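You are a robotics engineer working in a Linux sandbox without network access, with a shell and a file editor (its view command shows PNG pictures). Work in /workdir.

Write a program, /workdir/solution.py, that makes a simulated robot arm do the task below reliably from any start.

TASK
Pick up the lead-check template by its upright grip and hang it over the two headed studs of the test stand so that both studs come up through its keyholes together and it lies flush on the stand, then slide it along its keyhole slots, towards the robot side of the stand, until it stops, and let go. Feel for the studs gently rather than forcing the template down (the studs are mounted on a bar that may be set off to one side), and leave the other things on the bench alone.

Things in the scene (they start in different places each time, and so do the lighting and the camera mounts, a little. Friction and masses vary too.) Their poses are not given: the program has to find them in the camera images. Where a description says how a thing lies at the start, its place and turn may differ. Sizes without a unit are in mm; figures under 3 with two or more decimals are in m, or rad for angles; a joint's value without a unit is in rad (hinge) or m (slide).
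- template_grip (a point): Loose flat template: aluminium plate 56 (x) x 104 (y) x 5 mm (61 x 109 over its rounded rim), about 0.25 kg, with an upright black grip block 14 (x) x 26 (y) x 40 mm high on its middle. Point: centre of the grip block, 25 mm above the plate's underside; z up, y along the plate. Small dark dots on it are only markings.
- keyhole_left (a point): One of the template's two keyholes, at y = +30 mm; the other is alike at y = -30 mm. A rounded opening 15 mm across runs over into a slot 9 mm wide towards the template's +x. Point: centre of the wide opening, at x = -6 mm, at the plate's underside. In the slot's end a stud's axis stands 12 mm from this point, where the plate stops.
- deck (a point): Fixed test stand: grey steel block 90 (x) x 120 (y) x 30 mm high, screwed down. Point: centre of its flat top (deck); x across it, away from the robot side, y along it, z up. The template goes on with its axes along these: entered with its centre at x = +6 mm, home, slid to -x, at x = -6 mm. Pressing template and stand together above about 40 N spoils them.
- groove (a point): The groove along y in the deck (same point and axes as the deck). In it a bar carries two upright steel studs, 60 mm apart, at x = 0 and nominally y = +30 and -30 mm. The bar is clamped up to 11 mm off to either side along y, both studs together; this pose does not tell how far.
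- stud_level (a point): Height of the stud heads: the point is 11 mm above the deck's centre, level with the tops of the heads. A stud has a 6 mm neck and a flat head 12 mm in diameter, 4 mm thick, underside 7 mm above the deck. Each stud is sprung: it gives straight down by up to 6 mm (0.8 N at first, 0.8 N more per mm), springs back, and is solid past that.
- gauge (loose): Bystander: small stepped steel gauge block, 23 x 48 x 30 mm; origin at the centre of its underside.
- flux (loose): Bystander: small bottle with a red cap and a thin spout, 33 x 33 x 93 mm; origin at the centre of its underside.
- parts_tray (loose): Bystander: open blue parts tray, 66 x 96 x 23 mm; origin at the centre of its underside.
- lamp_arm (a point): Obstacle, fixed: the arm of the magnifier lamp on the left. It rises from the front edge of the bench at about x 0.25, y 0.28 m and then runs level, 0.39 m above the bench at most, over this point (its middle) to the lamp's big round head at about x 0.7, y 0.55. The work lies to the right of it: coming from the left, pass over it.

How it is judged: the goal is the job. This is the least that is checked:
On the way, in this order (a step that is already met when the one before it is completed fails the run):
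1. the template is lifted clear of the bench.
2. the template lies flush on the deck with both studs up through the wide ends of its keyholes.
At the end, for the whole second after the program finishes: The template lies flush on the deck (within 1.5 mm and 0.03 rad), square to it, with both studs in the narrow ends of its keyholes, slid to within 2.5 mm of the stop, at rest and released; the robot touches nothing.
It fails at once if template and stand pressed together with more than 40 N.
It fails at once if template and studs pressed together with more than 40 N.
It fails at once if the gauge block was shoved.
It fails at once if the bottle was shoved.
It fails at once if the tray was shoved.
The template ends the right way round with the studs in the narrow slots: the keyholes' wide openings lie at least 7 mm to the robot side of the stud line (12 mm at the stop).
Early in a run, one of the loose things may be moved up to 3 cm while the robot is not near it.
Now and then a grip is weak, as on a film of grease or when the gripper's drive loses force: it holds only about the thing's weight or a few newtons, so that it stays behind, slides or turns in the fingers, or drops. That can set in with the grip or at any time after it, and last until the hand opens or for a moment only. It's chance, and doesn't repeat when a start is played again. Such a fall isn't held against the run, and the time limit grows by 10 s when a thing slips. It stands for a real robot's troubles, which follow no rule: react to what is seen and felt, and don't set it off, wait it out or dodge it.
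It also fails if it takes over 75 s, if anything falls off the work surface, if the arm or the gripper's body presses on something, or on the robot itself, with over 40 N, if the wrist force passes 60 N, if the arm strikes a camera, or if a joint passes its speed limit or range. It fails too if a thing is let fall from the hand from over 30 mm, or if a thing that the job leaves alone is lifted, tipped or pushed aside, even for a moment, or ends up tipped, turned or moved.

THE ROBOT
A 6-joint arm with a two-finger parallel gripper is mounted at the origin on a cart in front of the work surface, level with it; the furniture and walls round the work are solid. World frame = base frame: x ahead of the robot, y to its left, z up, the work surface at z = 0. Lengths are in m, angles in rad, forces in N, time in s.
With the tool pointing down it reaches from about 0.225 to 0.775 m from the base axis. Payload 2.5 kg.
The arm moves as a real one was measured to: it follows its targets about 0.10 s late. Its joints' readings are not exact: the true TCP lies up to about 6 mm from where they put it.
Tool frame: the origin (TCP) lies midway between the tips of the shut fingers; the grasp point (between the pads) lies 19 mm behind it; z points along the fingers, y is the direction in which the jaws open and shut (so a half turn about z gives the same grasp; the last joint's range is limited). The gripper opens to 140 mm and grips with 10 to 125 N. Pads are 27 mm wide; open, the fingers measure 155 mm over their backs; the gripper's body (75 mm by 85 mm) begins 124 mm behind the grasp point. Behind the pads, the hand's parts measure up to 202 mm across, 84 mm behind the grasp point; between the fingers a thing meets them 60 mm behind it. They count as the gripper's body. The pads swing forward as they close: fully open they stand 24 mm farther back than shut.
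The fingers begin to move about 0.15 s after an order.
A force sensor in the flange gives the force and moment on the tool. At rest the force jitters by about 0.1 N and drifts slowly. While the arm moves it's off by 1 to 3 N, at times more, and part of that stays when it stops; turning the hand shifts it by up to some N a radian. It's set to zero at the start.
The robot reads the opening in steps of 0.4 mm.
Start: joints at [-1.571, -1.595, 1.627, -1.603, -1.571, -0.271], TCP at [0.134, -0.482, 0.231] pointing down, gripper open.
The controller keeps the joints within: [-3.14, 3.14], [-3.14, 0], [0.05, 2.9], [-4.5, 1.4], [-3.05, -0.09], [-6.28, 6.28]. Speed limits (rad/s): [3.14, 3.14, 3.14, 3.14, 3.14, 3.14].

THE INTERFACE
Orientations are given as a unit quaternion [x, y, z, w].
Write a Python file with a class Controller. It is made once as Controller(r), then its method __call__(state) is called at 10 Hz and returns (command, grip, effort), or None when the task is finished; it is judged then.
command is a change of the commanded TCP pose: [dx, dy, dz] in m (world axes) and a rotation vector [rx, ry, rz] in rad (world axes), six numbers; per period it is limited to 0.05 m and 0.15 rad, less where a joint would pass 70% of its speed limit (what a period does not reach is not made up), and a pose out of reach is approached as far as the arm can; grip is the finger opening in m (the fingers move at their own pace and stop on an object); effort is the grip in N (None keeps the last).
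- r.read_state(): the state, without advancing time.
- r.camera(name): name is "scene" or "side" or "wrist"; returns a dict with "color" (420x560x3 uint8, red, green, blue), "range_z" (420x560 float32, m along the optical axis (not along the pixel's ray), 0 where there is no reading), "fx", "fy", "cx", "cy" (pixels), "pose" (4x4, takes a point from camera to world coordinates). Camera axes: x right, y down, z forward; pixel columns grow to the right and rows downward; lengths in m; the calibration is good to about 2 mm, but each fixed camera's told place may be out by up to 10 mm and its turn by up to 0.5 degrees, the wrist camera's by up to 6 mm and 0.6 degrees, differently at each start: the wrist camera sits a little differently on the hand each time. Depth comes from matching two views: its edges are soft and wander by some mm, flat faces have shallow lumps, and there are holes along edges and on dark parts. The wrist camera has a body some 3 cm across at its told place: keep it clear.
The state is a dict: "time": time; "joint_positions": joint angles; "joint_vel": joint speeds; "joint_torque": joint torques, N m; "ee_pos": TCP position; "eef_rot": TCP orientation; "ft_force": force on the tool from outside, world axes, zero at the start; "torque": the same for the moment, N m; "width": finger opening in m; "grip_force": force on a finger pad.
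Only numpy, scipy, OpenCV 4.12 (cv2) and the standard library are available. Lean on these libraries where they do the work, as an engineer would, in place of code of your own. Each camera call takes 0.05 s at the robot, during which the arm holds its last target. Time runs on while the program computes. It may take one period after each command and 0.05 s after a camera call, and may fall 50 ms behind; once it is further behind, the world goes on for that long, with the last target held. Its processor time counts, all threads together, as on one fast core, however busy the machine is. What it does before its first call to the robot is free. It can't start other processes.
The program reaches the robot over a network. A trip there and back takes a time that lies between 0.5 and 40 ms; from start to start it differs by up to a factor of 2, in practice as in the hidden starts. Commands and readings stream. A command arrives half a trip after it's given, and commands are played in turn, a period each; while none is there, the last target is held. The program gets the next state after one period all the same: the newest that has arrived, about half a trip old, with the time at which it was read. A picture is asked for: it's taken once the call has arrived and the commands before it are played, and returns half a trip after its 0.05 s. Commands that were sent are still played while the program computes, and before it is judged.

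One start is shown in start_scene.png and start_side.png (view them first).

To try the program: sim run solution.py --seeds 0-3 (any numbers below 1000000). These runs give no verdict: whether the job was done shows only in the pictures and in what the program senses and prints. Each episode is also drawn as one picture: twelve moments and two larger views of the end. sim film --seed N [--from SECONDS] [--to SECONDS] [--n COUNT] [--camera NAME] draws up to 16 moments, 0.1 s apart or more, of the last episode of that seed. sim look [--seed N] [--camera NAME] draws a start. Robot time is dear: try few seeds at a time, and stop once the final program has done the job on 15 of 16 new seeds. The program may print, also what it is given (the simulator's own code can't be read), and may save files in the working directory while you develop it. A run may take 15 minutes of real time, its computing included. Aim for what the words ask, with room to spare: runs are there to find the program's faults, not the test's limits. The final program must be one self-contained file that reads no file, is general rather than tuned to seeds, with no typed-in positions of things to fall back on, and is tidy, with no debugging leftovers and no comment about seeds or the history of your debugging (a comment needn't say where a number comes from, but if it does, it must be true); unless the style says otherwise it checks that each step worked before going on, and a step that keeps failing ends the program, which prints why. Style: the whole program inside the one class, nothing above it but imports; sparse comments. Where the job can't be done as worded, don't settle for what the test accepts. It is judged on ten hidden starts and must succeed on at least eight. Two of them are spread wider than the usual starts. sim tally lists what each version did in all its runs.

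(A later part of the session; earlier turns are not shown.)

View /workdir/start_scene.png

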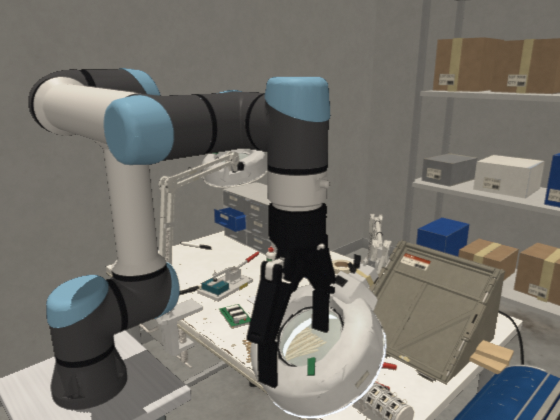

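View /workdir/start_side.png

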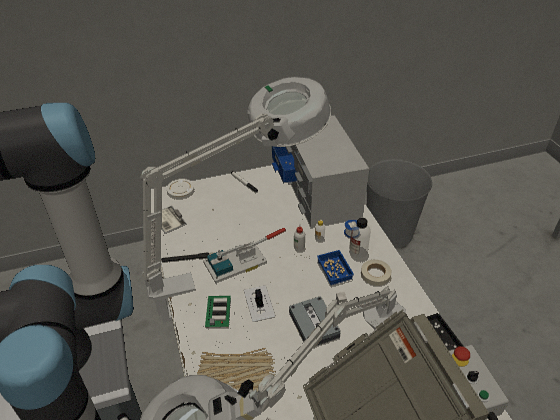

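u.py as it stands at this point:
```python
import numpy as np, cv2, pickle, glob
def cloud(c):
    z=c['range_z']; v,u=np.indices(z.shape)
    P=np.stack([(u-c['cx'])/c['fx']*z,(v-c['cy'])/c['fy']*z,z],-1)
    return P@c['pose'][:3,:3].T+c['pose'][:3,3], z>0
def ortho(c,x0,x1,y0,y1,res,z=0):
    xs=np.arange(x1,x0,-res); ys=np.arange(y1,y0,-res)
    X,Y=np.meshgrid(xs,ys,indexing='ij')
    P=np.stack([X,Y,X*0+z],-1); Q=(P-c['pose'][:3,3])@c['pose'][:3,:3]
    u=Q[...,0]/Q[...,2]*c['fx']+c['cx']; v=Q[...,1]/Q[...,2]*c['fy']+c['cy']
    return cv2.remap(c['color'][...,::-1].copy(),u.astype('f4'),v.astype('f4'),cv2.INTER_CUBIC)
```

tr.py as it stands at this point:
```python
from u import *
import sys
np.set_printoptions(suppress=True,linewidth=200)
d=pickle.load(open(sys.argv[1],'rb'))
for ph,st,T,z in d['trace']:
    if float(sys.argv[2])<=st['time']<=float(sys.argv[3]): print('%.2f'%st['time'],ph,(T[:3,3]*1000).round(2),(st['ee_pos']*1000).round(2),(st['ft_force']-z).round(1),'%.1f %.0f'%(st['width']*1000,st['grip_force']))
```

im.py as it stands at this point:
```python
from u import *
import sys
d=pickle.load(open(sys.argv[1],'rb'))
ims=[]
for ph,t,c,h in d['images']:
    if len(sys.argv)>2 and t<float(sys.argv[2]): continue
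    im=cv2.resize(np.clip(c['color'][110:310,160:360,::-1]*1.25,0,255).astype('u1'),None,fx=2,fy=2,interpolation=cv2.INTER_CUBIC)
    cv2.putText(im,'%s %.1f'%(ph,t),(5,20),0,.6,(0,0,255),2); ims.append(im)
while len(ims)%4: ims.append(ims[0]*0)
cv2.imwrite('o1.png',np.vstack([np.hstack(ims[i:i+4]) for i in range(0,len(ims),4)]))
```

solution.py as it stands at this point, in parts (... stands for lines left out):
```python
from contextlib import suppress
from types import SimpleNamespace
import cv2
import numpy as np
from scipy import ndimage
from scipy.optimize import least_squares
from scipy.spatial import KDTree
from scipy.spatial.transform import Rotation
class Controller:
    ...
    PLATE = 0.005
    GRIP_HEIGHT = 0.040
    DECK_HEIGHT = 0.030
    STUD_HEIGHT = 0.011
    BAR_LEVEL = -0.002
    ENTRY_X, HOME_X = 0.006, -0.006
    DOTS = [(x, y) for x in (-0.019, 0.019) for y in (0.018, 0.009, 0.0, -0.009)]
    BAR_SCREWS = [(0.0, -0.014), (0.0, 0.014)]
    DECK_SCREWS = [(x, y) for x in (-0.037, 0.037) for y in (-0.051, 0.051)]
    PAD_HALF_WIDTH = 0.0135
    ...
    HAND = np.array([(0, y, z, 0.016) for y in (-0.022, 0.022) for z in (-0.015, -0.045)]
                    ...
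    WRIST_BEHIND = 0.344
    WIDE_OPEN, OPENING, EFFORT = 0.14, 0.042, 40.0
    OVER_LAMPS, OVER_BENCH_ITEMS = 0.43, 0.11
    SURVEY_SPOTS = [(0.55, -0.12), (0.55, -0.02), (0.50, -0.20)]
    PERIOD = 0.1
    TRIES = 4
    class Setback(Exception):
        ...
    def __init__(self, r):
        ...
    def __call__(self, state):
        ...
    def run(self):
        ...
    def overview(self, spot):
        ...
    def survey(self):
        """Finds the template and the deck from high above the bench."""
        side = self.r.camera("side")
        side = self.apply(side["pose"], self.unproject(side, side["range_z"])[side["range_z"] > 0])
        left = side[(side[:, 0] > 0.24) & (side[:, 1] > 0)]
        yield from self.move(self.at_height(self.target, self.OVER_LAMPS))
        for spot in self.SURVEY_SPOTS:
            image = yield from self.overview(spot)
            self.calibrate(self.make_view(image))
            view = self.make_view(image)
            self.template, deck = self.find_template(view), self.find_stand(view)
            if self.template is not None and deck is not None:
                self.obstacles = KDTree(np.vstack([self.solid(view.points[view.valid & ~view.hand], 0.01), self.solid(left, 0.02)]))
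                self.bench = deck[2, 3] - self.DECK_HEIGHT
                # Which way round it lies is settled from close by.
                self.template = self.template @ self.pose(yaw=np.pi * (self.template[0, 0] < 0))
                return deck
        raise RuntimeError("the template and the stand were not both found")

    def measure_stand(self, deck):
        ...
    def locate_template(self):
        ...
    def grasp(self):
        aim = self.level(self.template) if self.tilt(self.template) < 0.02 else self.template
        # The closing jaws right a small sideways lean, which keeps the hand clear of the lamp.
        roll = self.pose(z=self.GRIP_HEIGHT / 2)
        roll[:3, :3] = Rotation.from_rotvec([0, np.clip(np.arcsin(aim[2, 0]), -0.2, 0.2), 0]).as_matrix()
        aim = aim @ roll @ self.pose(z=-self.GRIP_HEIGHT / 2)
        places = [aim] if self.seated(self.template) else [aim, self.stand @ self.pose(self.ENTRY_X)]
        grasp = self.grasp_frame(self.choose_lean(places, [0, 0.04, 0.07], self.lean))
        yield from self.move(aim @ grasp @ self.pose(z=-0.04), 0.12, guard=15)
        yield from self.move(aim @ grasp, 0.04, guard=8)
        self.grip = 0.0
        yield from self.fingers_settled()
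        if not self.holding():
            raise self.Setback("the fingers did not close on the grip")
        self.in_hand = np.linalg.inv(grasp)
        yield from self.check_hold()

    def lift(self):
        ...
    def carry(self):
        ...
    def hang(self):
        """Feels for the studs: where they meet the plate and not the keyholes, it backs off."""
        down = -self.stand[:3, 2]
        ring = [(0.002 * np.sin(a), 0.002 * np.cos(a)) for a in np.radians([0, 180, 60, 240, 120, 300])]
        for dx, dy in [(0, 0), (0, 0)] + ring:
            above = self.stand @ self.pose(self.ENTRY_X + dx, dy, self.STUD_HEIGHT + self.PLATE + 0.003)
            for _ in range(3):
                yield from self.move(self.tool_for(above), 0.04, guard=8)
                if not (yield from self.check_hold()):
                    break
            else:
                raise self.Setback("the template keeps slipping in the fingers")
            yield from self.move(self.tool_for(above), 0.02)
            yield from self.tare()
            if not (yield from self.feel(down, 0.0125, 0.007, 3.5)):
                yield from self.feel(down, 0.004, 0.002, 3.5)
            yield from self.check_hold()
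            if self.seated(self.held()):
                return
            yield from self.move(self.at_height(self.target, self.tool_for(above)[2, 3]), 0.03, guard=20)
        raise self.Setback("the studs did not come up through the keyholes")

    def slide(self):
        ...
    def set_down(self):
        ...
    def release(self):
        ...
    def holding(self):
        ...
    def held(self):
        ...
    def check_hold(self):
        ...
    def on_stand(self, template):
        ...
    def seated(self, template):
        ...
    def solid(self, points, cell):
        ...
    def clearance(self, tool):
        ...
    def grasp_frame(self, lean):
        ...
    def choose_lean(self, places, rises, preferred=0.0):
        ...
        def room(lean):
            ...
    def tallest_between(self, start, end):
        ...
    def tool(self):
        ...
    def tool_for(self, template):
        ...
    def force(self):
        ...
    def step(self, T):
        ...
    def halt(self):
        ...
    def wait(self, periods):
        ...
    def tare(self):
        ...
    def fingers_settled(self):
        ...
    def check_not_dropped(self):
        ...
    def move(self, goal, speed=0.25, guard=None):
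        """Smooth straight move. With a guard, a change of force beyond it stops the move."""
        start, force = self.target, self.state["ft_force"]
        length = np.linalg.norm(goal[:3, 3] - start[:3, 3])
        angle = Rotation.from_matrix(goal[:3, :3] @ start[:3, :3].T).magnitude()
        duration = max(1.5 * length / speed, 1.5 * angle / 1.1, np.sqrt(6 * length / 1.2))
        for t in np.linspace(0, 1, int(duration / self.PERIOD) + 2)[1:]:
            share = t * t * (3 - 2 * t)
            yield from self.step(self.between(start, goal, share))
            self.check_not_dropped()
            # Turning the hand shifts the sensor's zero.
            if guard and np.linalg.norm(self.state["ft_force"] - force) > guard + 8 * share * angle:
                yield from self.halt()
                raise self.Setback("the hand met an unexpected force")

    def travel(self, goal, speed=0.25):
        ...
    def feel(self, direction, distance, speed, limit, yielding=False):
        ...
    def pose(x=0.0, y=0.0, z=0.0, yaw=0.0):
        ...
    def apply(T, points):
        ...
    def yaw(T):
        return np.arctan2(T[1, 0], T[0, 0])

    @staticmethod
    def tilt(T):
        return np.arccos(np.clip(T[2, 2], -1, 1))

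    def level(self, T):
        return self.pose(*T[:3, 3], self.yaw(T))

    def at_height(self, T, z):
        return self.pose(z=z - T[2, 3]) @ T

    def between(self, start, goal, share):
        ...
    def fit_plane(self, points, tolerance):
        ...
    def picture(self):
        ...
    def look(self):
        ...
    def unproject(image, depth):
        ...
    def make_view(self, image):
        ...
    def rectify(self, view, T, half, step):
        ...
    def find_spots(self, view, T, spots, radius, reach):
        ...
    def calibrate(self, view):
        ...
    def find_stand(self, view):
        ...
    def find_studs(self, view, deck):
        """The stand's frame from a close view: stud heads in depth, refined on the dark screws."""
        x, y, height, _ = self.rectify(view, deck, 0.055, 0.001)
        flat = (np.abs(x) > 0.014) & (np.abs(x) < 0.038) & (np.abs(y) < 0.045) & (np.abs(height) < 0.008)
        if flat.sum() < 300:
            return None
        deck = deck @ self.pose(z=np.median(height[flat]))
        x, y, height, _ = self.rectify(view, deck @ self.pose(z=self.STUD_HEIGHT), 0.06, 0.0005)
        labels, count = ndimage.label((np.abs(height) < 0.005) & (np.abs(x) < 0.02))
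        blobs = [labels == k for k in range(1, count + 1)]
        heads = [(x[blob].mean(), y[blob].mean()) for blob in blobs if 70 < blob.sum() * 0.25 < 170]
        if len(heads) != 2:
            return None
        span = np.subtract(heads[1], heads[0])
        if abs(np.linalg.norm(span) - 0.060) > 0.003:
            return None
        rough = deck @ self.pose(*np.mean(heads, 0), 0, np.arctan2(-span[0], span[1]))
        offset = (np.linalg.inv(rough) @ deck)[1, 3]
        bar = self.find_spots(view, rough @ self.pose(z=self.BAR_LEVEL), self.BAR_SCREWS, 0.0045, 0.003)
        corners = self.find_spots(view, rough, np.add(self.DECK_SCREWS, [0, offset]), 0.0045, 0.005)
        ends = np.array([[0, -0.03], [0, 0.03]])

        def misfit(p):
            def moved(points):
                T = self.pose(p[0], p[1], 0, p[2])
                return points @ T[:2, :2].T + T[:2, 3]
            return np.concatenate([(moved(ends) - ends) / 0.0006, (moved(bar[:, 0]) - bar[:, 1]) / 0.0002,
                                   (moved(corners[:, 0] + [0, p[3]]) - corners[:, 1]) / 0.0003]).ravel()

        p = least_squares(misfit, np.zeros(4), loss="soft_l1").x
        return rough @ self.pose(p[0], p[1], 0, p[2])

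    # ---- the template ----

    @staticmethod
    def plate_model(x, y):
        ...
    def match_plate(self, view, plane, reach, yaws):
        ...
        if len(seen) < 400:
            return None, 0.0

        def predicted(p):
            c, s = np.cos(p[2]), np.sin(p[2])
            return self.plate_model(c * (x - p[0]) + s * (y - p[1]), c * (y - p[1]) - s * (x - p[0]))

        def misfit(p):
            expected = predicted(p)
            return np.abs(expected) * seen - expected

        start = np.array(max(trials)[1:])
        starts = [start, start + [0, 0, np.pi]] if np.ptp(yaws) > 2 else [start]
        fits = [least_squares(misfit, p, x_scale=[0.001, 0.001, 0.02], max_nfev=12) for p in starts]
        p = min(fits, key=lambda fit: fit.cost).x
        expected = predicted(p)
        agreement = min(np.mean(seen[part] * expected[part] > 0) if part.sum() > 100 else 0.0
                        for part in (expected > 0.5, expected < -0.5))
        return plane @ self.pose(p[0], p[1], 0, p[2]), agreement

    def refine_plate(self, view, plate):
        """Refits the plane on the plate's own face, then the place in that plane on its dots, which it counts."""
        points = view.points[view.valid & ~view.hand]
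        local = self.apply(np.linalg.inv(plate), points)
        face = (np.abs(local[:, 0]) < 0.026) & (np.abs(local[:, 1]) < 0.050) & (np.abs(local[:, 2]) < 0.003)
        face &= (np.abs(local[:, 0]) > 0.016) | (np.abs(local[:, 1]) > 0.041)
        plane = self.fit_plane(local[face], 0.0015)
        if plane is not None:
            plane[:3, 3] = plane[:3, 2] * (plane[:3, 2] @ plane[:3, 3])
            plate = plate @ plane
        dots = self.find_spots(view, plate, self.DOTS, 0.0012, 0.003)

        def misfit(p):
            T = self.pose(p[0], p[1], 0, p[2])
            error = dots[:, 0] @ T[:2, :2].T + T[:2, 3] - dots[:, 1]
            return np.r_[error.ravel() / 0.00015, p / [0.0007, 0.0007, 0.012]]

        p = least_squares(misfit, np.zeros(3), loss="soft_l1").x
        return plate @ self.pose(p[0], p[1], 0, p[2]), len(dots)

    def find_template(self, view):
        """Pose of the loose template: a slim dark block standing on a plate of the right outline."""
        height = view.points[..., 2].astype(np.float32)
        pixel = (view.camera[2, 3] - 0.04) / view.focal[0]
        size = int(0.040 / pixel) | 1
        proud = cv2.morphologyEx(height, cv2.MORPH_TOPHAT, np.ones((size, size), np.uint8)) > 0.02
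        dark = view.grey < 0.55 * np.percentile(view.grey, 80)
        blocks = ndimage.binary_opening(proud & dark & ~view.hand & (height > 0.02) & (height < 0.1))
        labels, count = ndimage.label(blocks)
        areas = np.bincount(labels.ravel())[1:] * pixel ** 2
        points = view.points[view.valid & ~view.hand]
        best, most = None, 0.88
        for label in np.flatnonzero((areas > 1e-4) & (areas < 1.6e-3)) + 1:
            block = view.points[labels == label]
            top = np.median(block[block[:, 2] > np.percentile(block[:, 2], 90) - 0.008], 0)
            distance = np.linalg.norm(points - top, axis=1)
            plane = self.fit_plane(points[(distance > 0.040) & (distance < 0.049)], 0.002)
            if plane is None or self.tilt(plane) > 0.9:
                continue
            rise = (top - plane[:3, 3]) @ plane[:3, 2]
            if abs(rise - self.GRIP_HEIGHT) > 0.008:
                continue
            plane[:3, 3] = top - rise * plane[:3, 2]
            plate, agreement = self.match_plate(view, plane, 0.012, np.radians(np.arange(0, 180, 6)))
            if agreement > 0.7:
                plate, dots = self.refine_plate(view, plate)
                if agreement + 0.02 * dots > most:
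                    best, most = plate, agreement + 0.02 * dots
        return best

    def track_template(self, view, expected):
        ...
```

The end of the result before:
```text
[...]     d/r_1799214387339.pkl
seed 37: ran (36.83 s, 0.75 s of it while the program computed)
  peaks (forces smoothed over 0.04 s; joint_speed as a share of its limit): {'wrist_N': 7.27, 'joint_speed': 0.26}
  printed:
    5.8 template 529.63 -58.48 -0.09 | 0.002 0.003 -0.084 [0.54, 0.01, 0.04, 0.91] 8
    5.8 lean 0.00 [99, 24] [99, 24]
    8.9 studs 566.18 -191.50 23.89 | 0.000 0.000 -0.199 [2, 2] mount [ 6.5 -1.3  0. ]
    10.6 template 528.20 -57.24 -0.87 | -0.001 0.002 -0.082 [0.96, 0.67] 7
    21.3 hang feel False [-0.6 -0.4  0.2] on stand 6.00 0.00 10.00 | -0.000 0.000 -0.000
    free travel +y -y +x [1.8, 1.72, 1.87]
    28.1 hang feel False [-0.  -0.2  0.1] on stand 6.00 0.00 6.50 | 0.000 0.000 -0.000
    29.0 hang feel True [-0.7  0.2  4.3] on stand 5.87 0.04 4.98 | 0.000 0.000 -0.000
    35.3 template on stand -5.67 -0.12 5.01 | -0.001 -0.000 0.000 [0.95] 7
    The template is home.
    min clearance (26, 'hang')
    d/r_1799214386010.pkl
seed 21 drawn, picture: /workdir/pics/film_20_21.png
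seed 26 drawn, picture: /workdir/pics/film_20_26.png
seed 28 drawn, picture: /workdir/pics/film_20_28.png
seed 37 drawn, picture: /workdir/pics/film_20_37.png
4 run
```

```bash
cd /workdir; cat > a7.py <<'E'
from u import *
d=pickle.load(open('d/r_1799214386692.pkl','rb')); P=d['obs']; print(len(P))
im=np.zeros((800,1000,3),'u1')
for p in P[np.argsort(P[:,2])]:
    cv2.circle(im,(int((.5-p[1])*1000),int((1-p[0])*1000)),1,tuple(int(a) for a in cv2.applyColorMap(np.uint8([[min(p[2]/.43,1)*255]]),cv2.COLORMAP_TURBO)[0,0]),-1)
for t in d['trace']: p=t[2][:3,3]; cv2.circle(im,(int((.5-p[1])*1000),int((1-p[0])*1000)),1,(255,255,255))
cv2.imwrite('o2.png',im)
E
python3 a7.py
cat > x_fault.py <<'E'
    # fault chosen from where the stand is, so that one file serves several seeds
    MODE=__MODE__
    done=False; drop=0
    def find_studs(s,v,d):
        T=super().find_studs(v,d)
        return T@s.pose(.0012,-.0022) if s.MODE=='offset' else T
    def __call__(s,st):
        out=super().__call__(st)
        if out is None or s.MODE=='offset': return out
        if not s.done and s.phase=='carry' and np.linalg.norm(s.on_stand(s.tool()@s.in_hand)[:2,3])<s.MODE:
            s.done=True; s.drop=3; s.say('INJECT drop')
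        if s.drop>0:
            s.drop-=1; return out[0],.02,out[2]
        return out
E
sed "s/__MODE__/'offset'/" x_fault.py > x.py; python3 mkdev.py x.py; sim run dev.py --seeds 8 
sed "s/__MODE__/0.14/" x_fault.py > x.py; python3 mkdev.py x.py; sim run dev.py --seeds 9
sed "s/__MODE__/0.05/" x_fault.py > x.py; python3 mkdev.py x.py; sim run dev.py --seeds 10
```

View /workdir/o2.png

```text
33870
seed 8: ran (36.17 s, 0.83 s of it while the program computed)
  peaks (forces smoothed over 0.04 s; joint_speed as a share of its limit): {'wrist_N': 8.09, 'joint_speed': 0.26}
  printed:
    5.8 template 597.76 -133.05 0.93 | -0.009 0.005 -0.042 [0.01, 0.02, 0.1, 0.9] 8
    8.9 studs 564.36 36.77 26.86 | 0.000 0.000 -0.050 [2, 2] mount [ 5.5 -0.1  0. ]
    10.7 template 595.28 -132.88 1.41 | 0.000 -0.001 -0.040 [0.96] 8
    14.3 grasp held -0.33 0.33 0.39 | 0.001 0.000 -0.001 :: 595.09 -132.60 1.98 | 0.001 -0.000 -0.040 [0.98] 5 w 12.1 gf 41
    15.6 lift held -0.02 0.03 -0.05 | 0.001 -0.002 -0.004 :: 594.72 -132.40 15.47 | 0.001 -0.002 -0.044 [0.99] 5 w 12.1 gf 41
    18.1 carry held 0.01 0.01 0.06 | 0.000 -0.004 0.001 :: on stand 5.77 0.06 45.79 | 0.000 -0.003 0.001 [0.98] 5 w 12.1 gf 41
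    19.6 hang held -0.02 0.01 -0.01 | -0.000 -0.002 -0.000 :: on stand 5.74 0.04 18.73 | -0.000 -0.001 -0.000 [0.98] 5 w 12.1 gf 41
    20.9 hang feel True [-1.1  0.5  9.2] on stand 6.06 0.01 15.67 | -0.000 -0.000 0.000
    21.2 hang held -0.01 -0.02 0.01 | -0.000 -0.001 -0.000 :: on stand 6.21 0.01 15.88 | -0.000 -0.001 -0.000 [0.99] 5 w 12.1 gf 42
    21.9 hang held -0.00 0.01 -0.00 | 0.000 -0.001 -0.000 :: on stand 5.76 0.05 18.73 | 0.000 -0.001 -0.000 [0.99] 5 w 12.1 gf 41
    23.1 hang feel True [-1.2  0.7 10.4] on stand 6.06 0.01 15.68 | -0.000 -0.000 0.000
    23.4 hang held 0.02 -0.00 -0.00 | 0.001 -0.002 0.001 :: on stand 6.24 0.03 15.87 | 0.000 -0.003 0.001 [0.99] 5 w 12.1 gf 42
    24.1 hang held 0.03 -0.01 -0.03 | -0.001 -0.002 0.000 :: on stand 5.79 2.02 18.71 | -0.001 -0.001 0.000 [0.99] 5 w 12.1 gf 41
    26.6 hang feel False [0.4 0.6 0.5] on stand 6.00 2.00 6.50 | 0.000 0.000 -0.000
    27.5 hang feel True [-0.5  0.7  5.4] on stand 5.92 2.02 5.09 | -0.000 0.000 0.000
    27.8 hang held -0.07 -0.04 0.05 | -0.002 0.000 -0.001 :: on stand 5.85 1.96 5.17 | -0.002 0.000 -0.001 [0.98] 5 w 12.1 gf 41
    29.8 slide feel False [ 0.8 -0.4 -0.6] on stand -4.00 1.98 5.13 | -0.000 0.000 -0.001
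    32.3 slide feel True [ 5.9 -0.7 -3.8] on stand -7.85 1.92 5.36 | -0.000 -0.002 -0.001
    34.5 template on stand -6.80 1.77 4.71 | -0.002 0.000 -0.001 [0.0, 0.0, 0.07, 0.29, 0.96] 8
    The template is home.
    min clearance (68, 'grasp')
    d/r_1799214533864.pkl
seed 8 drawn, picture: /workdir/pics/film_21_8.png
1 run
seed 9: ran (41.26 s, 1.14 s of it while the program computed)
  peaks (forces smoothed over 0.04 s; joint_speed as a share of its limit): {'wrist_N': 6.96, 'joint_speed': 0.26}
  printed:
    5.8 template 572.82 -160.08 2.25 | 0.008 0.009 -0.266 [0.03, 0.79] 5
    8.8 studs 627.76 15.71 28.18 | 0.000 0.000 0.230 [2, 2] mount [ 5.2 -5.1  0. ]
    10.8 template 570.29 -159.69 3.02 | 0.001 0.003 -0.265 [0.96, 0.43] 8
    14.3 grasp held -0.22 0.45 0.25 | -0.001 0.001 0.001 :: 570.33 -159.31 3.45 | -0.001 0.001 -0.264 [0.97] 5 w 12.1 gf 42
    15.6 lift held 0.01 -0.02 -0.00 | -0.001 0.000 -0.001 :: 569.94 -159.12 16.95 | -0.001 0.001 -0.265 [0.99] 5 w 12.1 gf 41
    17.1 INJECT drop
    17.4 s: the template has left the fingers
    19.8 template 582.50 -121.47 3.07 | -0.001 0.009 -0.014 [0.0, 0.95] 4
    21.0 template 581.31 -120.39 2.95 | 0.002 0.001 -0.015 [0.94] 8
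    24.5 grasp held -0.21 0.53 0.27 | 0.000 0.001 0.002 :: 581.23 -119.97 3.39 | 0.000 0.001 -0.013 [0.97] 5 w 12.1 gf 42
    25.8 lift held 0.04 0.01 0.05 | -0.001 0.001 -0.001 :: 580.87 -119.77 16.95 | -0.001 0.002 -0.015 [0.99] 5 w 12.1 gf 41
    28.2 carry held 0.00 -0.07 0.01 | 0.000 0.002 0.002 :: on stand 5.74 0.02 45.63 | 0.001 0.003 0.002 [0.98] 5 w 12.1 gf 41
    29.6 hang held 0.01 -0.02 -0.07 | 0.001 -0.001 0.001 :: on stand 5.74 0.06 18.57 | 0.002 -0.000 0.001 [0.99] 5 w 12.1 gf 41
    32.2 hang feel False [ 0.2  0.3 -0.2] on stand 6.00 0.00 6.50 | -0.000 0.000 0.000
    33.1 hang feel True [-0.4  0.2  4.7] on stand 5.91 0.01 5.08 | 0.000 0.000 -0.000
    33.4 hang held -0.02 -0.02 0.01 | -0.001 0.001 0.001 :: on stand 5.89 -0.07 5.10 | -0.000 0.001 0.001 [0.97] 5 w 12.1 gf 42
    35.4 slide feel False [ 0.3  0.4 -0.8] on stand -4.00 -0.01 5.09 | 0.000 0.000 0.001
    37.2 slide feel True [ 5.1  1.8 -3.3] on stand -6.53 0.00 5.26 | 0.000 -0.001 0.001
    39.4 template on stand -5.50 -0.08 4.82 | -0.000 0.004 -0.002 [0.65, 0.0, 0.0, 0.06, 0.96] 8
    The template is home.
    min clearance (53, 'grasp')
    d/r_1799214592020.pkl
seed 9 drawn, picture: /workdir/pics/film_22_9.png
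1 run
seed 10: ran (51.93 s, 0.87 s of it while the program computed)
  peaks (forces smoothed over 0.04 s; joint_speed as a share of its limit): {'wrist_N': 21.59, 'joint_speed': 0.29}
  printed:
    5.8 template 629.97 -14.94 -1.68 | 0.003 0.002 -0.135 [0.0, 0.9] 7
    8.7 studs 547.38 -128.09 23.62 | 0.000 0.000 0.193 [2, 2] mount [ 7.  -0.2  0. ]
    10.4 template 629.43 -16.38 -1.63 | -0.002 -0.001 -0.135 [0.78, 0.95] 8
    14.1 grasp held -0.64 0.26 0.07 | -0.002 -0.000 -0.002 :: 628.99 -16.08 -1.36 | -0.002 -0.001 -0.137 [0.98] 5 w 12.5 gf 41
    15.3 lift held 0.03 -0.00 -0.02 | -0.002 -0.003 0.001 :: 628.67 -16.00 12.19 | -0.002 -0.002 -0.135 [0.99] 5 w 12.5 gf 41
    17.0 INJECT drop
    17.3 s: the template has left the fingers
    19.6 template on stand 10.92 -0.50 12.33 | 0.000 0.271 0.005 [0.97, 0.61] 6
    23.2 grasp held -1.50 0.04 1.06 | 0.005 0.023 0.002 :: on stand 14.27 -1.27 14.44 | 0.003 0.091 0.007 [0.99] 5 w 12.9 gf 39
    23.6 s: the hand met an unexpected force
    24.3 set_down feel True [-1.5  0.9 11.3] on stand 13.89 -0.68 14.65 | 0.004 0.093 0.007
    26.5 template on stand 17.91 -0.72 12.17 | 0.002 0.265 0.007 [0.97, 0.64] 5
    29.9 grasp held -1.45 -0.03 1.08 | 0.002 0.023 0.003 :: on stand 21.38 -1.56 14.25 | 0.002 0.085 0.010 [0.98] 5 w 12.9 gf 39
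    30.4 s: the hand met an unexpected force
    31.1 set_down feel True [-0.6  0.9  9.2] on stand 21.04 -1.02 14.56 | 0.003 0.086 0.010
    33.3 template on stand 41.98 -1.04 4.93 | 0.002 -0.000 0.010 [0.98] 8
    36.6 grasp held -0.49 -0.26 -0.13 | 0.002 -0.002 0.002 :: on stand 41.59 -1.38 4.96 | 0.002 -0.003 0.012 [0.99] 5 w 12.5 gf 41
    37.8 lift held 0.01 -0.02 0.03 | 0.001 -0.002 -0.002 :: on stand 41.33 -1.22 18.61 | 0.001 -0.001 0.011 [0.98] 5 w 12.5 gf 40
    39.1 carry held 0.00 0.01 -0.04 | 0.001 -0.003 0.001 :: on stand 5.86 0.11 45.76 | 0.002 -0.003 0.001 [0.98] 5 w 12.5 gf 40
    40.6 hang held 0.01 0.02 0.05 | -0.001 -0.004 0.000 :: on stand 5.85 0.13 18.83 | -0.000 -0.003 0.000 [0.98] 5 w 12.5 gf 40
    43.1 hang feel False [-0.1 -0.2  0.4] on stand 6.00 0.00 6.50 | 0.000 0.000 -0.000
    44.0 hang feel True [-0.3  0.2  4. ] on stand 5.94 0.03 5.07 | 0.000 0.000 -0.000
    44.3 hang held -0.02 0.00 0.06 | -0.001 -0.001 -0.000 :: on stand 5.96 0.01 5.15 | -0.001 -0.001 -0.000 [0.98] 5 w 12.5 gf 41
    46.3 slide feel False [ 0.1  0.2 -0.1] on stand -4.00 0.03 5.13 | 0.000 0.000 -0.000
    48.2 slide feel True [ 5.6  1.2 -3.3] on stand -6.58 0.05 5.34 | 0.000 -0.002 0.000
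    50.4 template on stand -5.36 -0.11 4.92 | 0.001 -0.002 -0.002 [0.95, 0.61, 0.27] 8
    The template is home.
    min clearance (100, 'carry')
    d/r_1799214676123.pkl
seed 10 drawn, picture: /workdir/pics/film_23_10.png
1 run
```

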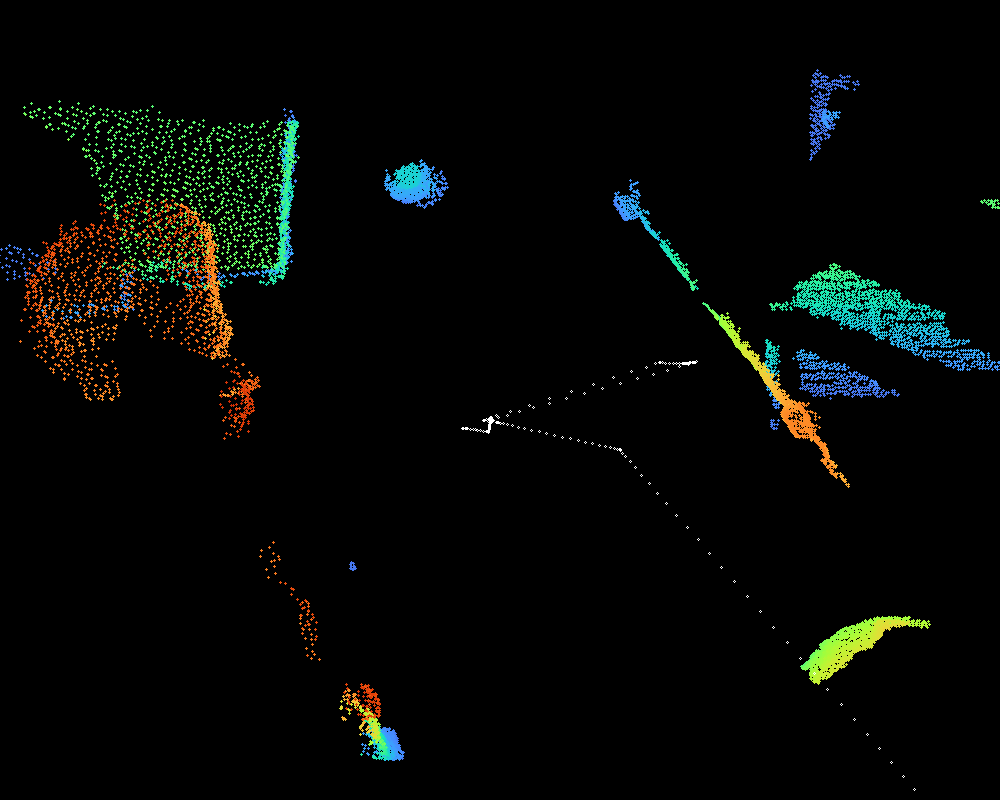

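```bash
cd /workdir; python3 tr.py d/r_1799214676123.pkl 21.8 25.3; python3 tr.py d/r_1799214533864.pkl 20.1 21.6; python3 im.py d/r_1799214676123.pkl 17
```

View /workdir/o1.png

```text
21.86 grasp [ 562.99 -125.53   48.68] [ 563.19 -125.48   51.95] [-0.3 -0.3  0.2] 42.0 0
21.96 grasp [ 562.95 -125.54   48.24] [ 563.04 -125.5    50.02] [-0.3 -0.6  0.7] 42.0 0
22.06 grasp [ 562.95 -125.54   48.24] [ 562.95 -125.51   48.8 ] [-0.4 -0.3  0.5] 42.0 0
22.16 grasp [ 562.95 -125.54   48.24] [ 562.92 -125.53   48.31] [-0.4 -0.6  0.6] 42.0 0
22.26 grasp [ 562.95 -125.54   48.24] [ 562.94 -125.54   48.23] [-0.1 -0.4  0.4] 34.0 0
22.36 grasp [ 562.95 -125.54   48.24] [ 562.78 -125.62   48.6 ] [-6.2  2.7 14.9] 15.9 37
22.46 grasp [ 562.95 -125.54   48.24] [ 563.35 -125.88   49.26] [-3.2  0.6 21.4] 14.4 38
22.56 grasp [ 562.95 -125.54   48.24] [ 563.9  -126.17   49.88] [-1.7 -0.2 19.9] 12.9 39
22.66 grasp [ 562.95 -125.54   48.24] [ 563.89 -126.16   49.87] [-1.8 -0.1 19.9] 12.9 39
22.76 grasp [ 562.95 -125.54   48.24] [ 563.9  -126.15   49.88] [-1.7  0.1 19.9] 12.9 39
22.86 grasp [ 562.95 -125.54   48.24] [ 563.9  -126.16   49.87] [-1.8 -0.1 19.9] 12.9 39
22.96 grasp [ 562.95 -125.54   48.24] [ 563.89 -126.15   49.86] [-1.7 -0.2 19.9] 12.9 39
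23.06 grasp [ 562.95 -125.54   48.24] [ 563.89 -126.16   49.87] [-1.6 -0.3 20. ] 12.9 39
23.16 lift [ 563.   -125.53   48.71] [ 563.9  -126.16   49.87] [-1.6 -0.1 19.8] 12.9 39
23.32 lift [ 563.12 -125.51   49.99] [ 563.9  -126.14   49.93] [-1.4 -0.5 17.7] 12.9 39
23.43 lift [ 563.29 -125.49   51.85] [ 563.73 -126.07   50.11] [ 0.5 -2.   8.2] 12.5 39
23.52 lift [ 563.26 -125.59   50.45] [ 563.26 -125.59   50.45] [-0.7 -0.1 -2.4] 12.5 39
23.62 set_down [ 563.26 -125.59   50.45] [ 563.23 -125.5    51.16] [-0.1 -0.2 -1.6] 12.5 39
23.73 set_down [ 563.26 -125.59   50.45] [ 563.11 -125.53   50.46] [-0.1 -0.1 -2.7] 12.5 39
23.82 set_down [ 563.26 -125.59   50.45] [ 563.14 -125.55   50.35] [-0.3 -0.2 -1.3] 12.5 39
23.93 set_down [ 563.26 -125.59   50.45] [ 563.17 -125.55   50.36] [-0.5 -0.1 -1.1] 12.5 39
24.02 set_down [ 563.26 -125.59   49.65] [ 563.15 -125.54   50.34] [ 0.   0.  -0.1] 12.5 39
24.12 set_down [ 563.26 -125.59   48.85] [ 563.2  -125.56   50.26] [-0.5  0.4  3.4] 12.5 39
24.23 set_down [ 563.43 -125.68   50.07] [ 563.43 -125.68   50.07] [-1.9  1.5 12.4] 12.5 40
24.32 release [ 563.43 -125.68   50.07] [ 563.64 -125.78   50.12] [-1.5  0.9 11.3] 12.5 40
24.43 release [ 563.43 -125.68   50.07] [ 563.55 -125.74   50.26] [0.2 0.1 3.4] 12.5 39
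24.52 release [ 563.43 -125.68   50.07] [ 563.43 -125.7    50.15] [ 0.1 -0.4  1.3] 20.4 0
24.62 release [ 563.43 -125.68   50.07] [ 563.43 -125.67   50.07] [ 0.2 -0.4  1.5] 41.6 0
24.73 release [ 563.43 -125.68   50.07] [ 563.43 -125.67   50.07] [ 0.2 -0.2  1.3] 42.0 0
24.82 release [ 563.43 -125.68   50.07] [ 563.43 -125.68   50.08] [ 0.3 -0.2  1.5] 42.0 0
24.93 release [ 563.63 -125.63   53.03] [ 563.44 -125.69   50.08] [ 0.4 -0.1  1.4] 42.0 0
25.02 release [ 564.14 -125.53   60.42] [ 563.38 -125.62   50.61] [ 0.2 -0.1  0.9] 42.0 0
25.12 release [ 564.79 -125.39   70.02] [ 563.54 -125.54   53.91] [ 0.3  0.2 -0.4] 42.0 0
25.23 release [ 565.45 -125.26   79.63] [ 564.08 -125.48   61.02] [-0.1 -0.1  0.7] 42.0 0
20.10 hang [571.79  33.81  58.47] [571.56  33.84  58.19] [ 8.7  9.7 -2.3] 12.1 41
20.20 hang [571.79  33.81  57.77] [571.57  33.86  58.2 ] [-0.1 -0.   0.1] 12.1 41
20.30 hang [571.79  33.81  57.08] [571.59  33.86  58.07] [ 0.1 -0.2  0.2] 12.1 41
20.40 hang [571.79  33.81  56.38] [571.57  33.85  57.48] [ 0.  -0.7  0.1] 12.1 41
20.50 hang [571.79  33.81  55.69] [571.56  33.86  56.8 ] [-0.1 -0.3 -0. ] 12.1 41
20.60 hang [571.79  33.81  55.  ] [571.56  33.86  56.09] [ 0.2 -0.3 -0.2] 12.1 41
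20.70 hang [571.79  33.81  54.3 ] [571.58  33.86  55.43] [-0.4  0.1  2.3] 12.1 41
20.80 hang [571.84  33.82  55.14] [571.84  33.82  55.14] [-1.7  0.4  9. ] 12.1 42
20.90 hang [571.84  33.82  55.14] [572.09  33.81  55.13] [-1.1  0.5  9.2] 12.1 42
21.00 hang [571.84  33.82  55.14] [572.03  33.82  55.32] [-0.1  0.4  4.9] 12.1 42
21.10 hang [571.84  33.82  55.14] [572.01  33.82  55.32] [-0.1  0.3  4.8] 12.1 42
21.20 hang [571.84  33.82  56.8 ] [572.01  33.84  55.34] [0.1 0.5 4.7] 12.1 42
21.36 hang [571.84  33.82  58.46] [571.85  33.83  55.53] [ 0.1 -0.   0.1] 12.1 41
21.46 hang [571.8   33.83  58.46] [571.6   33.87  56.6 ] [ 0.  -0.2 -0.7] 12.1 41
21.56 hang [571.8   33.83  58.46] [571.66  33.86  57.94] [ 0.3 -0.1 -0.6] 12.1 41
```

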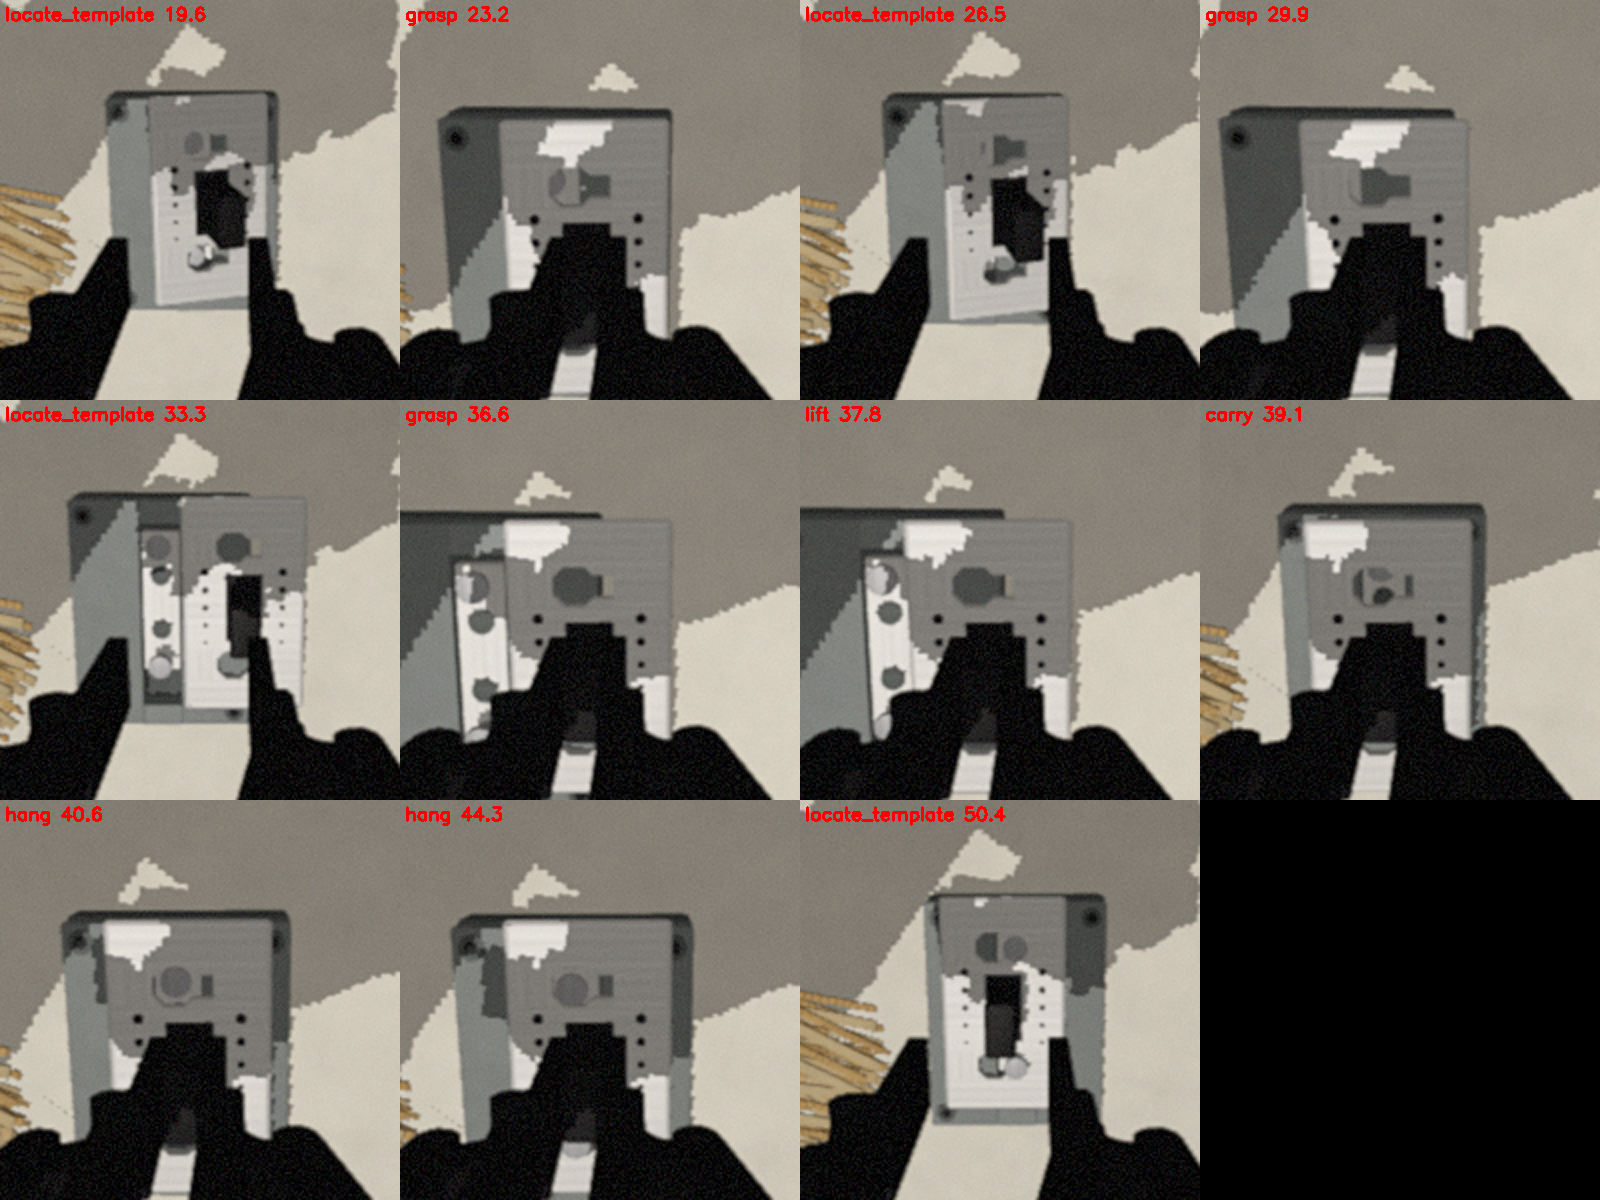

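```bash
cd /workdir; python3 - <<'E'
s=open('solution.py').read()
def rep(a,b):
    global s
    assert s.count(a)==1,(s.count(a),a); s=s.replace(a,b)
def between(a,b,new):
    global s
    i=s.index(a); j=s.index(b); s=s[:i]+new+s[j:]
between("        # The closing jaws right","        places = [aim]","")
rep('''        self.grip = 0.0
''','''        self.zero = self.state["ft_force"]
        self.grip = 0.0
''')
rep('''With a guard, a change of force beyond it stops the move."""
        start, force = self.target, self.state["ft_force"]''','''With a guard, a new load beyond it stops the move."""
        start, before = self.target, self.force()''')
rep('''            # Turning the hand shifts the sensor's zero.
            if guard and np.linalg.norm(self.state["ft_force"] - force) > guard + 8 * share * angle:''','''            load = min(np.linalg.norm(self.force()), np.linalg.norm(self.force() - before))
            if guard and load > guard + 8 * share * angle:  # turning the hand shifts the sensor's zero''')
rep('''            if not (yield from self.feel(down, 0.0125, 0.007, 3.5)):
                yield from self.feel(down, 0.004, 0.002, 3.5)
''','''            for distance, speed in [(0.004, 0.003), (0.0075, 0.007), (0.004, 0.002)]:
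                if (yield from self.feel(down, distance, speed, 3.5)):
                    break
''')
rep("self.STUD_HEIGHT + self.PLATE + 0.003)","self.STUD_HEIGHT + self.PLATE + 0.002)")
rep("self.solid(left, 0.02)","self.solid(left, 0.03)")
between("    def refine_plate","    def find_template",'''    def refit_face(self, view, plate):
        """The plate's pose, with its plane fitted to its own face."""
        local = self.apply(np.linalg.inv(plate), view.points[view.valid & ~view.hand])
        face = (np.abs(local[:, 0]) < 0.026) & (np.abs(local[:, 1]) < 0.050) & (np.abs(local[:, 2]) < 0.004)
        face &= (np.abs(local[:, 0]) > 0.016) | (np.abs(local[:, 1]) > 0.041)
        plane = self.fit_plane(local[face], 0.002)
        if plane is None:
            return plate
        plane[:3, 3] = plane[:3, 2] * (plane[:3, 2] @ plane[:3, 3])
        return plate @ plane

    def refine_plate(self, view, plate):
        """The plate's pose, refined on its dots, and how many of them were seen."""
        plate = self.refit_face(view, plate)
        dots = self.find_spots(view, plate, self.DOTS, 0.0012, 0.003)

        def misfit(p):
            error = self.shifted(dots[:, 0], p) - dots[:, 1]
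            return np.r_[error.ravel() / 0.00015, p / [0.0007, 0.0007, 0.012]]

        x, y, yaw = least_squares(misfit, np.zeros(3), loss="soft_l1").x
        return plate @ self.pose(x, y, 0, yaw), len(dots)

''')
between('''        def misfit(p):
            def moved''','''        p = least_squares(misfit, np.zeros(4)''','''        def misfit(p):
            return np.concatenate([(self.shifted(ends, p) - ends) / 0.0006,
                                   (self.shifted(bar[:, 0], p) - bar[:, 1]) / 0.0002,
                                   (self.shifted(corners[:, 0] + [0, p[3]], p) - corners[:, 1]) / 0.0003]).ravel()

''')
rep('''    def level(self''','''    def shifted(self, points, p):
        """Points in a plane, moved by x, y, yaw."""
        return points @ self.pose(yaw=p[2])[:2, :2].T + p[:2]

    def level(self''')
rep('''            if agreement > 0.7:
                plate, dots''','''            if agreement > 0.55:
                plate, agreement = self.match_plate(view, self.refit_face(view, plate), 0.003, [0, np.pi])
            if agreement > 0.7:
                plate, dots''')
open('solution.py','w').write(s)
E
cat > off.py <<'E'
from u import *
import time,sys
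from solution import Controller
class C(Controller):
    def __init__(s): s.rng=np.random.default_rng(0)
    def match_plate(s,*a):
        p=super().match_plate(*a); s.log.append(round(float(p[1]),2)); return p
    def refine_plate(s,*a):
        p=super().refine_plate(*a); s.log.append('d%d'%p[1]); return p
for f in sorted(glob.glob('d/r_*')):
    d=pickle.load(open(f,'rb')); c=C(); c.mount=d['mount']; c.told_mount=d['told']
    for ph,t,im,h in d['images']:
        if ph in sys.argv[1:]:
            c.log=[]; v=c.make_view(im); t0=time.time(); T=c.find_template(v); t0=time.time()-t0
            print(f[-10:-4],ph[:6],None if T is None else (T[:3,3]*1000).round(0),None if T is None else round(c.yaw(T),2),c.log,round(t0,2), 'bright',np.percentile(v.grey,80).round(), )
E
OMP_NUM_THREADS=1 python3 off.py survey locate_template
```

```text
925802 survey [600.  31.   1.] 0.14 [0.01, 0.01, 0.9, 0.95, 'd8'] 0.43 bright 159.0
925802 locate [600.  30.   2.] 0.14 [0.06, 0.0, 0.0, 0.0, 0.96, 0.95, 'd8'] 0.57 bright 159.0
925802 locate [599.  33.   2.] 0.14 [0.96, 0.94, 'd8', 0.0, 0.0] 0.4 bright 161.0
925802 locate [600.  29.   2.] 0.14 [0.09, 0.0, 0.0, 0.0, 0.0, 0.94, 0.94, 'd8'] 0.73 bright 160.0
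925802 locate [ 607. -194.   32.] -0.02 [0.97, 0.96, 'd8'] 0.25 bright 171.0
927826 survey [567.   5.   3.] -0.42 [0.0, 0.02, 0.42, 0.17, 0.91, 0.92, 'd8'] 0.64 bright 144.0
927826 locate [566.   5.   3.] -0.42 [0.72, 0.66, 0.01, 0.96, 0.94, 'd7'] 0.54 bright 142.0
927826 locate [566.   9.   3.] -0.42 [0.71, 0.7, 0.95, 0.95, 'd8', 0.73, 0.65, 0.44, 0.0] 0.71 bright 151.0
927826 locate [566.   5.   3.] -0.42 [0.16, 0.01, 0.62, 0.69, 0.0, 0.96, 0.95, 'd8', 0.0] 0.78 bright 143.0
927826 locate [ 609. -156.   33.] 0.14 [0.96, 0.95, 'd7'] 0.27 bright 144.0
081283 survey [582. -23.   7.] 0.08 [0.04, 0.94, 0.94, 'd8'] 0.37 bright 163.0
081283 locate [581. -22.   5.] 0.08 [0.98, 0.97, 'd8'] 0.27 bright 174.0
081283 locate [ 596. -167.   35.] -0.15 [0.97, 0.96, 'd8'] 0.25 bright 174.0
082674 survey [589.  40.   2.] -0.12 [0.01, 0.03, 0.96, 0.95, 'd8'] 0.44 bright 152.0
082674 locate [589.  40.   1.] -0.12 [0.0, 0.17, 0.0, 0.97, 0.95, 'd8'] 0.53 bright 152.0
082674 locate [ 592. -175.   31.] -0.21 [0.97, 0.96, 'd8'] 0.23 bright 147.0
083779 survey [ 554. -172.   -1.] -0.22 [0.01, 0.04, 0.5, 0.92, 0.91, 'd8'] 0.46 bright 175.0
083779 locate [ 551. -171.   -1.] -0.23 [0.94, 0.93, 'd8'] 0.23 bright 181.0
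083779 locate [574.  17.  29.] -0.21 [0.62, 0.42, 0.01, 0.0, 0.0, 0.96, 0.96, 'd8'] 0.73 bright 187.0
084254 survey [656.  10.  -4.] -0.07 [0.0, 0.95, 0.95, 'd8'] 0.36 bright 157.0
084254 locate [657.   8.  -4.] -0.07 [0.51, 0.0, 0.67, 0.71, 'd0', 0.0, 0.0, 0.98, 0.96, 'd8'] 0.85 bright 161.0
084254 locate [ 638. -163.   26.] -0.14 [0.96, 0.95, 'd8'] 0.29 bright 166.0
107374 survey [ 643. -149.    7.] 0.11 [0.0, 0.0, 0.88, 0.92, 'd8'] 0.42 bright 143.0
107374 locate [ 640. -150.    6.] 0.11 [0.97, 0.96, 'd8'] 0.26 bright 145.0
107374 locate [575.  39.  36.] -0.06 [0.0, 0.0, 0.07, 0.14, 0.96, 0.95, 'd8'] 0.56 bright 151.0
111275 survey [570.  -6.   2.] -0.19 [0.02, 0.3, 0.0, 0.89, 0.92, 'd7'] 0.49 bright 153.0
111275 locate [570.  -7.   2.] -0.2 [0.59, 0.74, 'd0', 0.5, 0.75, 0.72, 'd0', 0.0, 0.95, 0.94, 'd6'] 0.78 bright 161.0
111275 locate [ 621. -161.   32.] 0.19 [0.97, 0.96, 'd8'] 0.26 bright 167.0
177838 survey [ 643. -149.    7.] 0.11 [0.0, 0.0, 0.88, 0.92, 'd8'] 0.42 bright 143.0
386010 survey [530. -58.  -0.] -0.08 [0.53, 0.01, 0.03, 0.92, 0.95, 'd8'] 0.56 bright 150.0
386010 locate [528. -57.  -1.] -0.08 [0.96, 0.96, 'd7', 0.42] 0.35 bright 145.0
386010 locate [ 561. -191.   29.] -0.2 [0.95, 0.95, 'd7'] 0.23 bright 151.0
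386692 survey [ 642. -191.    4.] 0.14 [0.86, 0.92, 'd8'] 0.28 bright 168.0
386692 locate [ 637. -192.    2.] 0.14 [0.96, 0.94, 'd8'] 0.28 bright 178.0
386692 locate [569.  16.  32.] -0.17 [0.95, 0.95, 'd8'] 0.31 bright 174.0
387339 survey [474.  -3.   1.] 0.0 [0.03, 0.95, 0.94, 'd5'] 0.25 bright 166.0
387339 locate [473.  -1.   1.] -0.01 [0.46, 0.96, 0.95, 'd8', 0.68, 0.66] 0.29 bright 165.0
387339 locate [ 615. -131.   30.] 0.24 [0.96, 0.97, 'd8', 0.75, 0.74, 'd0'] 0.3 bright 172.0
387677 survey [ 638. -154.    5.] -0.13 [0.66, 0.06, 0.89, 0.88, 'd8'] 0.41 bright 169.0
387677 locate [ 636. -154.    4.] -0.13 [0.93, 0.94, 'd8'] 0.27 bright 172.0
387677 locate [610.   8.  34.] -0.15 [0.0, 0.0, 0.05, 0.0, 0.63, 0.49, 0.56, 0.59, 0.0, 0.97, 0.95, 'd8'] 0.78 bright 170.0
533864 survey [ 598. -133.    1.] -0.04 [0.01, 0.02, 0.24, 0.91, 0.92, 'd8'] 0.39 bright 162.0
533864 locate [ 595. -133.    1.] -0.04 [0.96, 0.96, 'd8'] 0.18 bright 160.0
533864 locate [559.  37.  32.] -0.05 [0.0, 0.0, 0.12, 0.24, 0.96, 0.96, 'd8'] 0.44 bright 171.0
592020 survey [ 573. -160.    2.] -0.27 [0.03, 0.8, 0.81, 'd5'] 0.31 bright 153.0
592020 locate [ 570. -160.    3.] -0.27 [0.96, 0.94, 'd8', 0.43] 0.24 bright 151.0
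592020 locate [ 583. -121.    3.] -0.01 [0.0, 0.95, 0.96, 'd4'] 0.2 bright 158.0
592020 locate [ 581. -120.    3.] -0.02 [0.94, 0.92, 'd8'] 0.21 bright 148.0
592020 locate [622.  14.  33.] 0.23 [0.68, 0.61, 0.0, 0.0, 0.06, 0.96, 0.96, 'd8'] 0.42 bright 153.0
676123 survey [630. -15.  -2.] -0.14 [0.0, 0.9, 0.89, 'd7'] 0.24 bright 150.0
676123 locate [629. -16.  -2.] -0.14 [0.78, 0.74, 'd0', 0.95, 0.95, 'd8'] 0.28 bright 162.0
676123 locate [ 558. -126.   36.] 0.2 [0.97, 0.97, 'd6', 0.61, 0.62] 0.29 bright 157.0
676123 locate [ 565. -125.   36.] 0.2 [0.97, 0.97, 'd5', 0.64, 0.65] 0.29 bright 157.0
676123 locate [ 589. -121.   29.] 0.2 [0.98, 0.98, 'd8'] 0.17 bright 158.0
676123 locate [ 542. -129.   29.] 0.19 [0.95, 0.95, 'd8', 0.62, 0.63, 0.22] 0.3 bright 155.0
```

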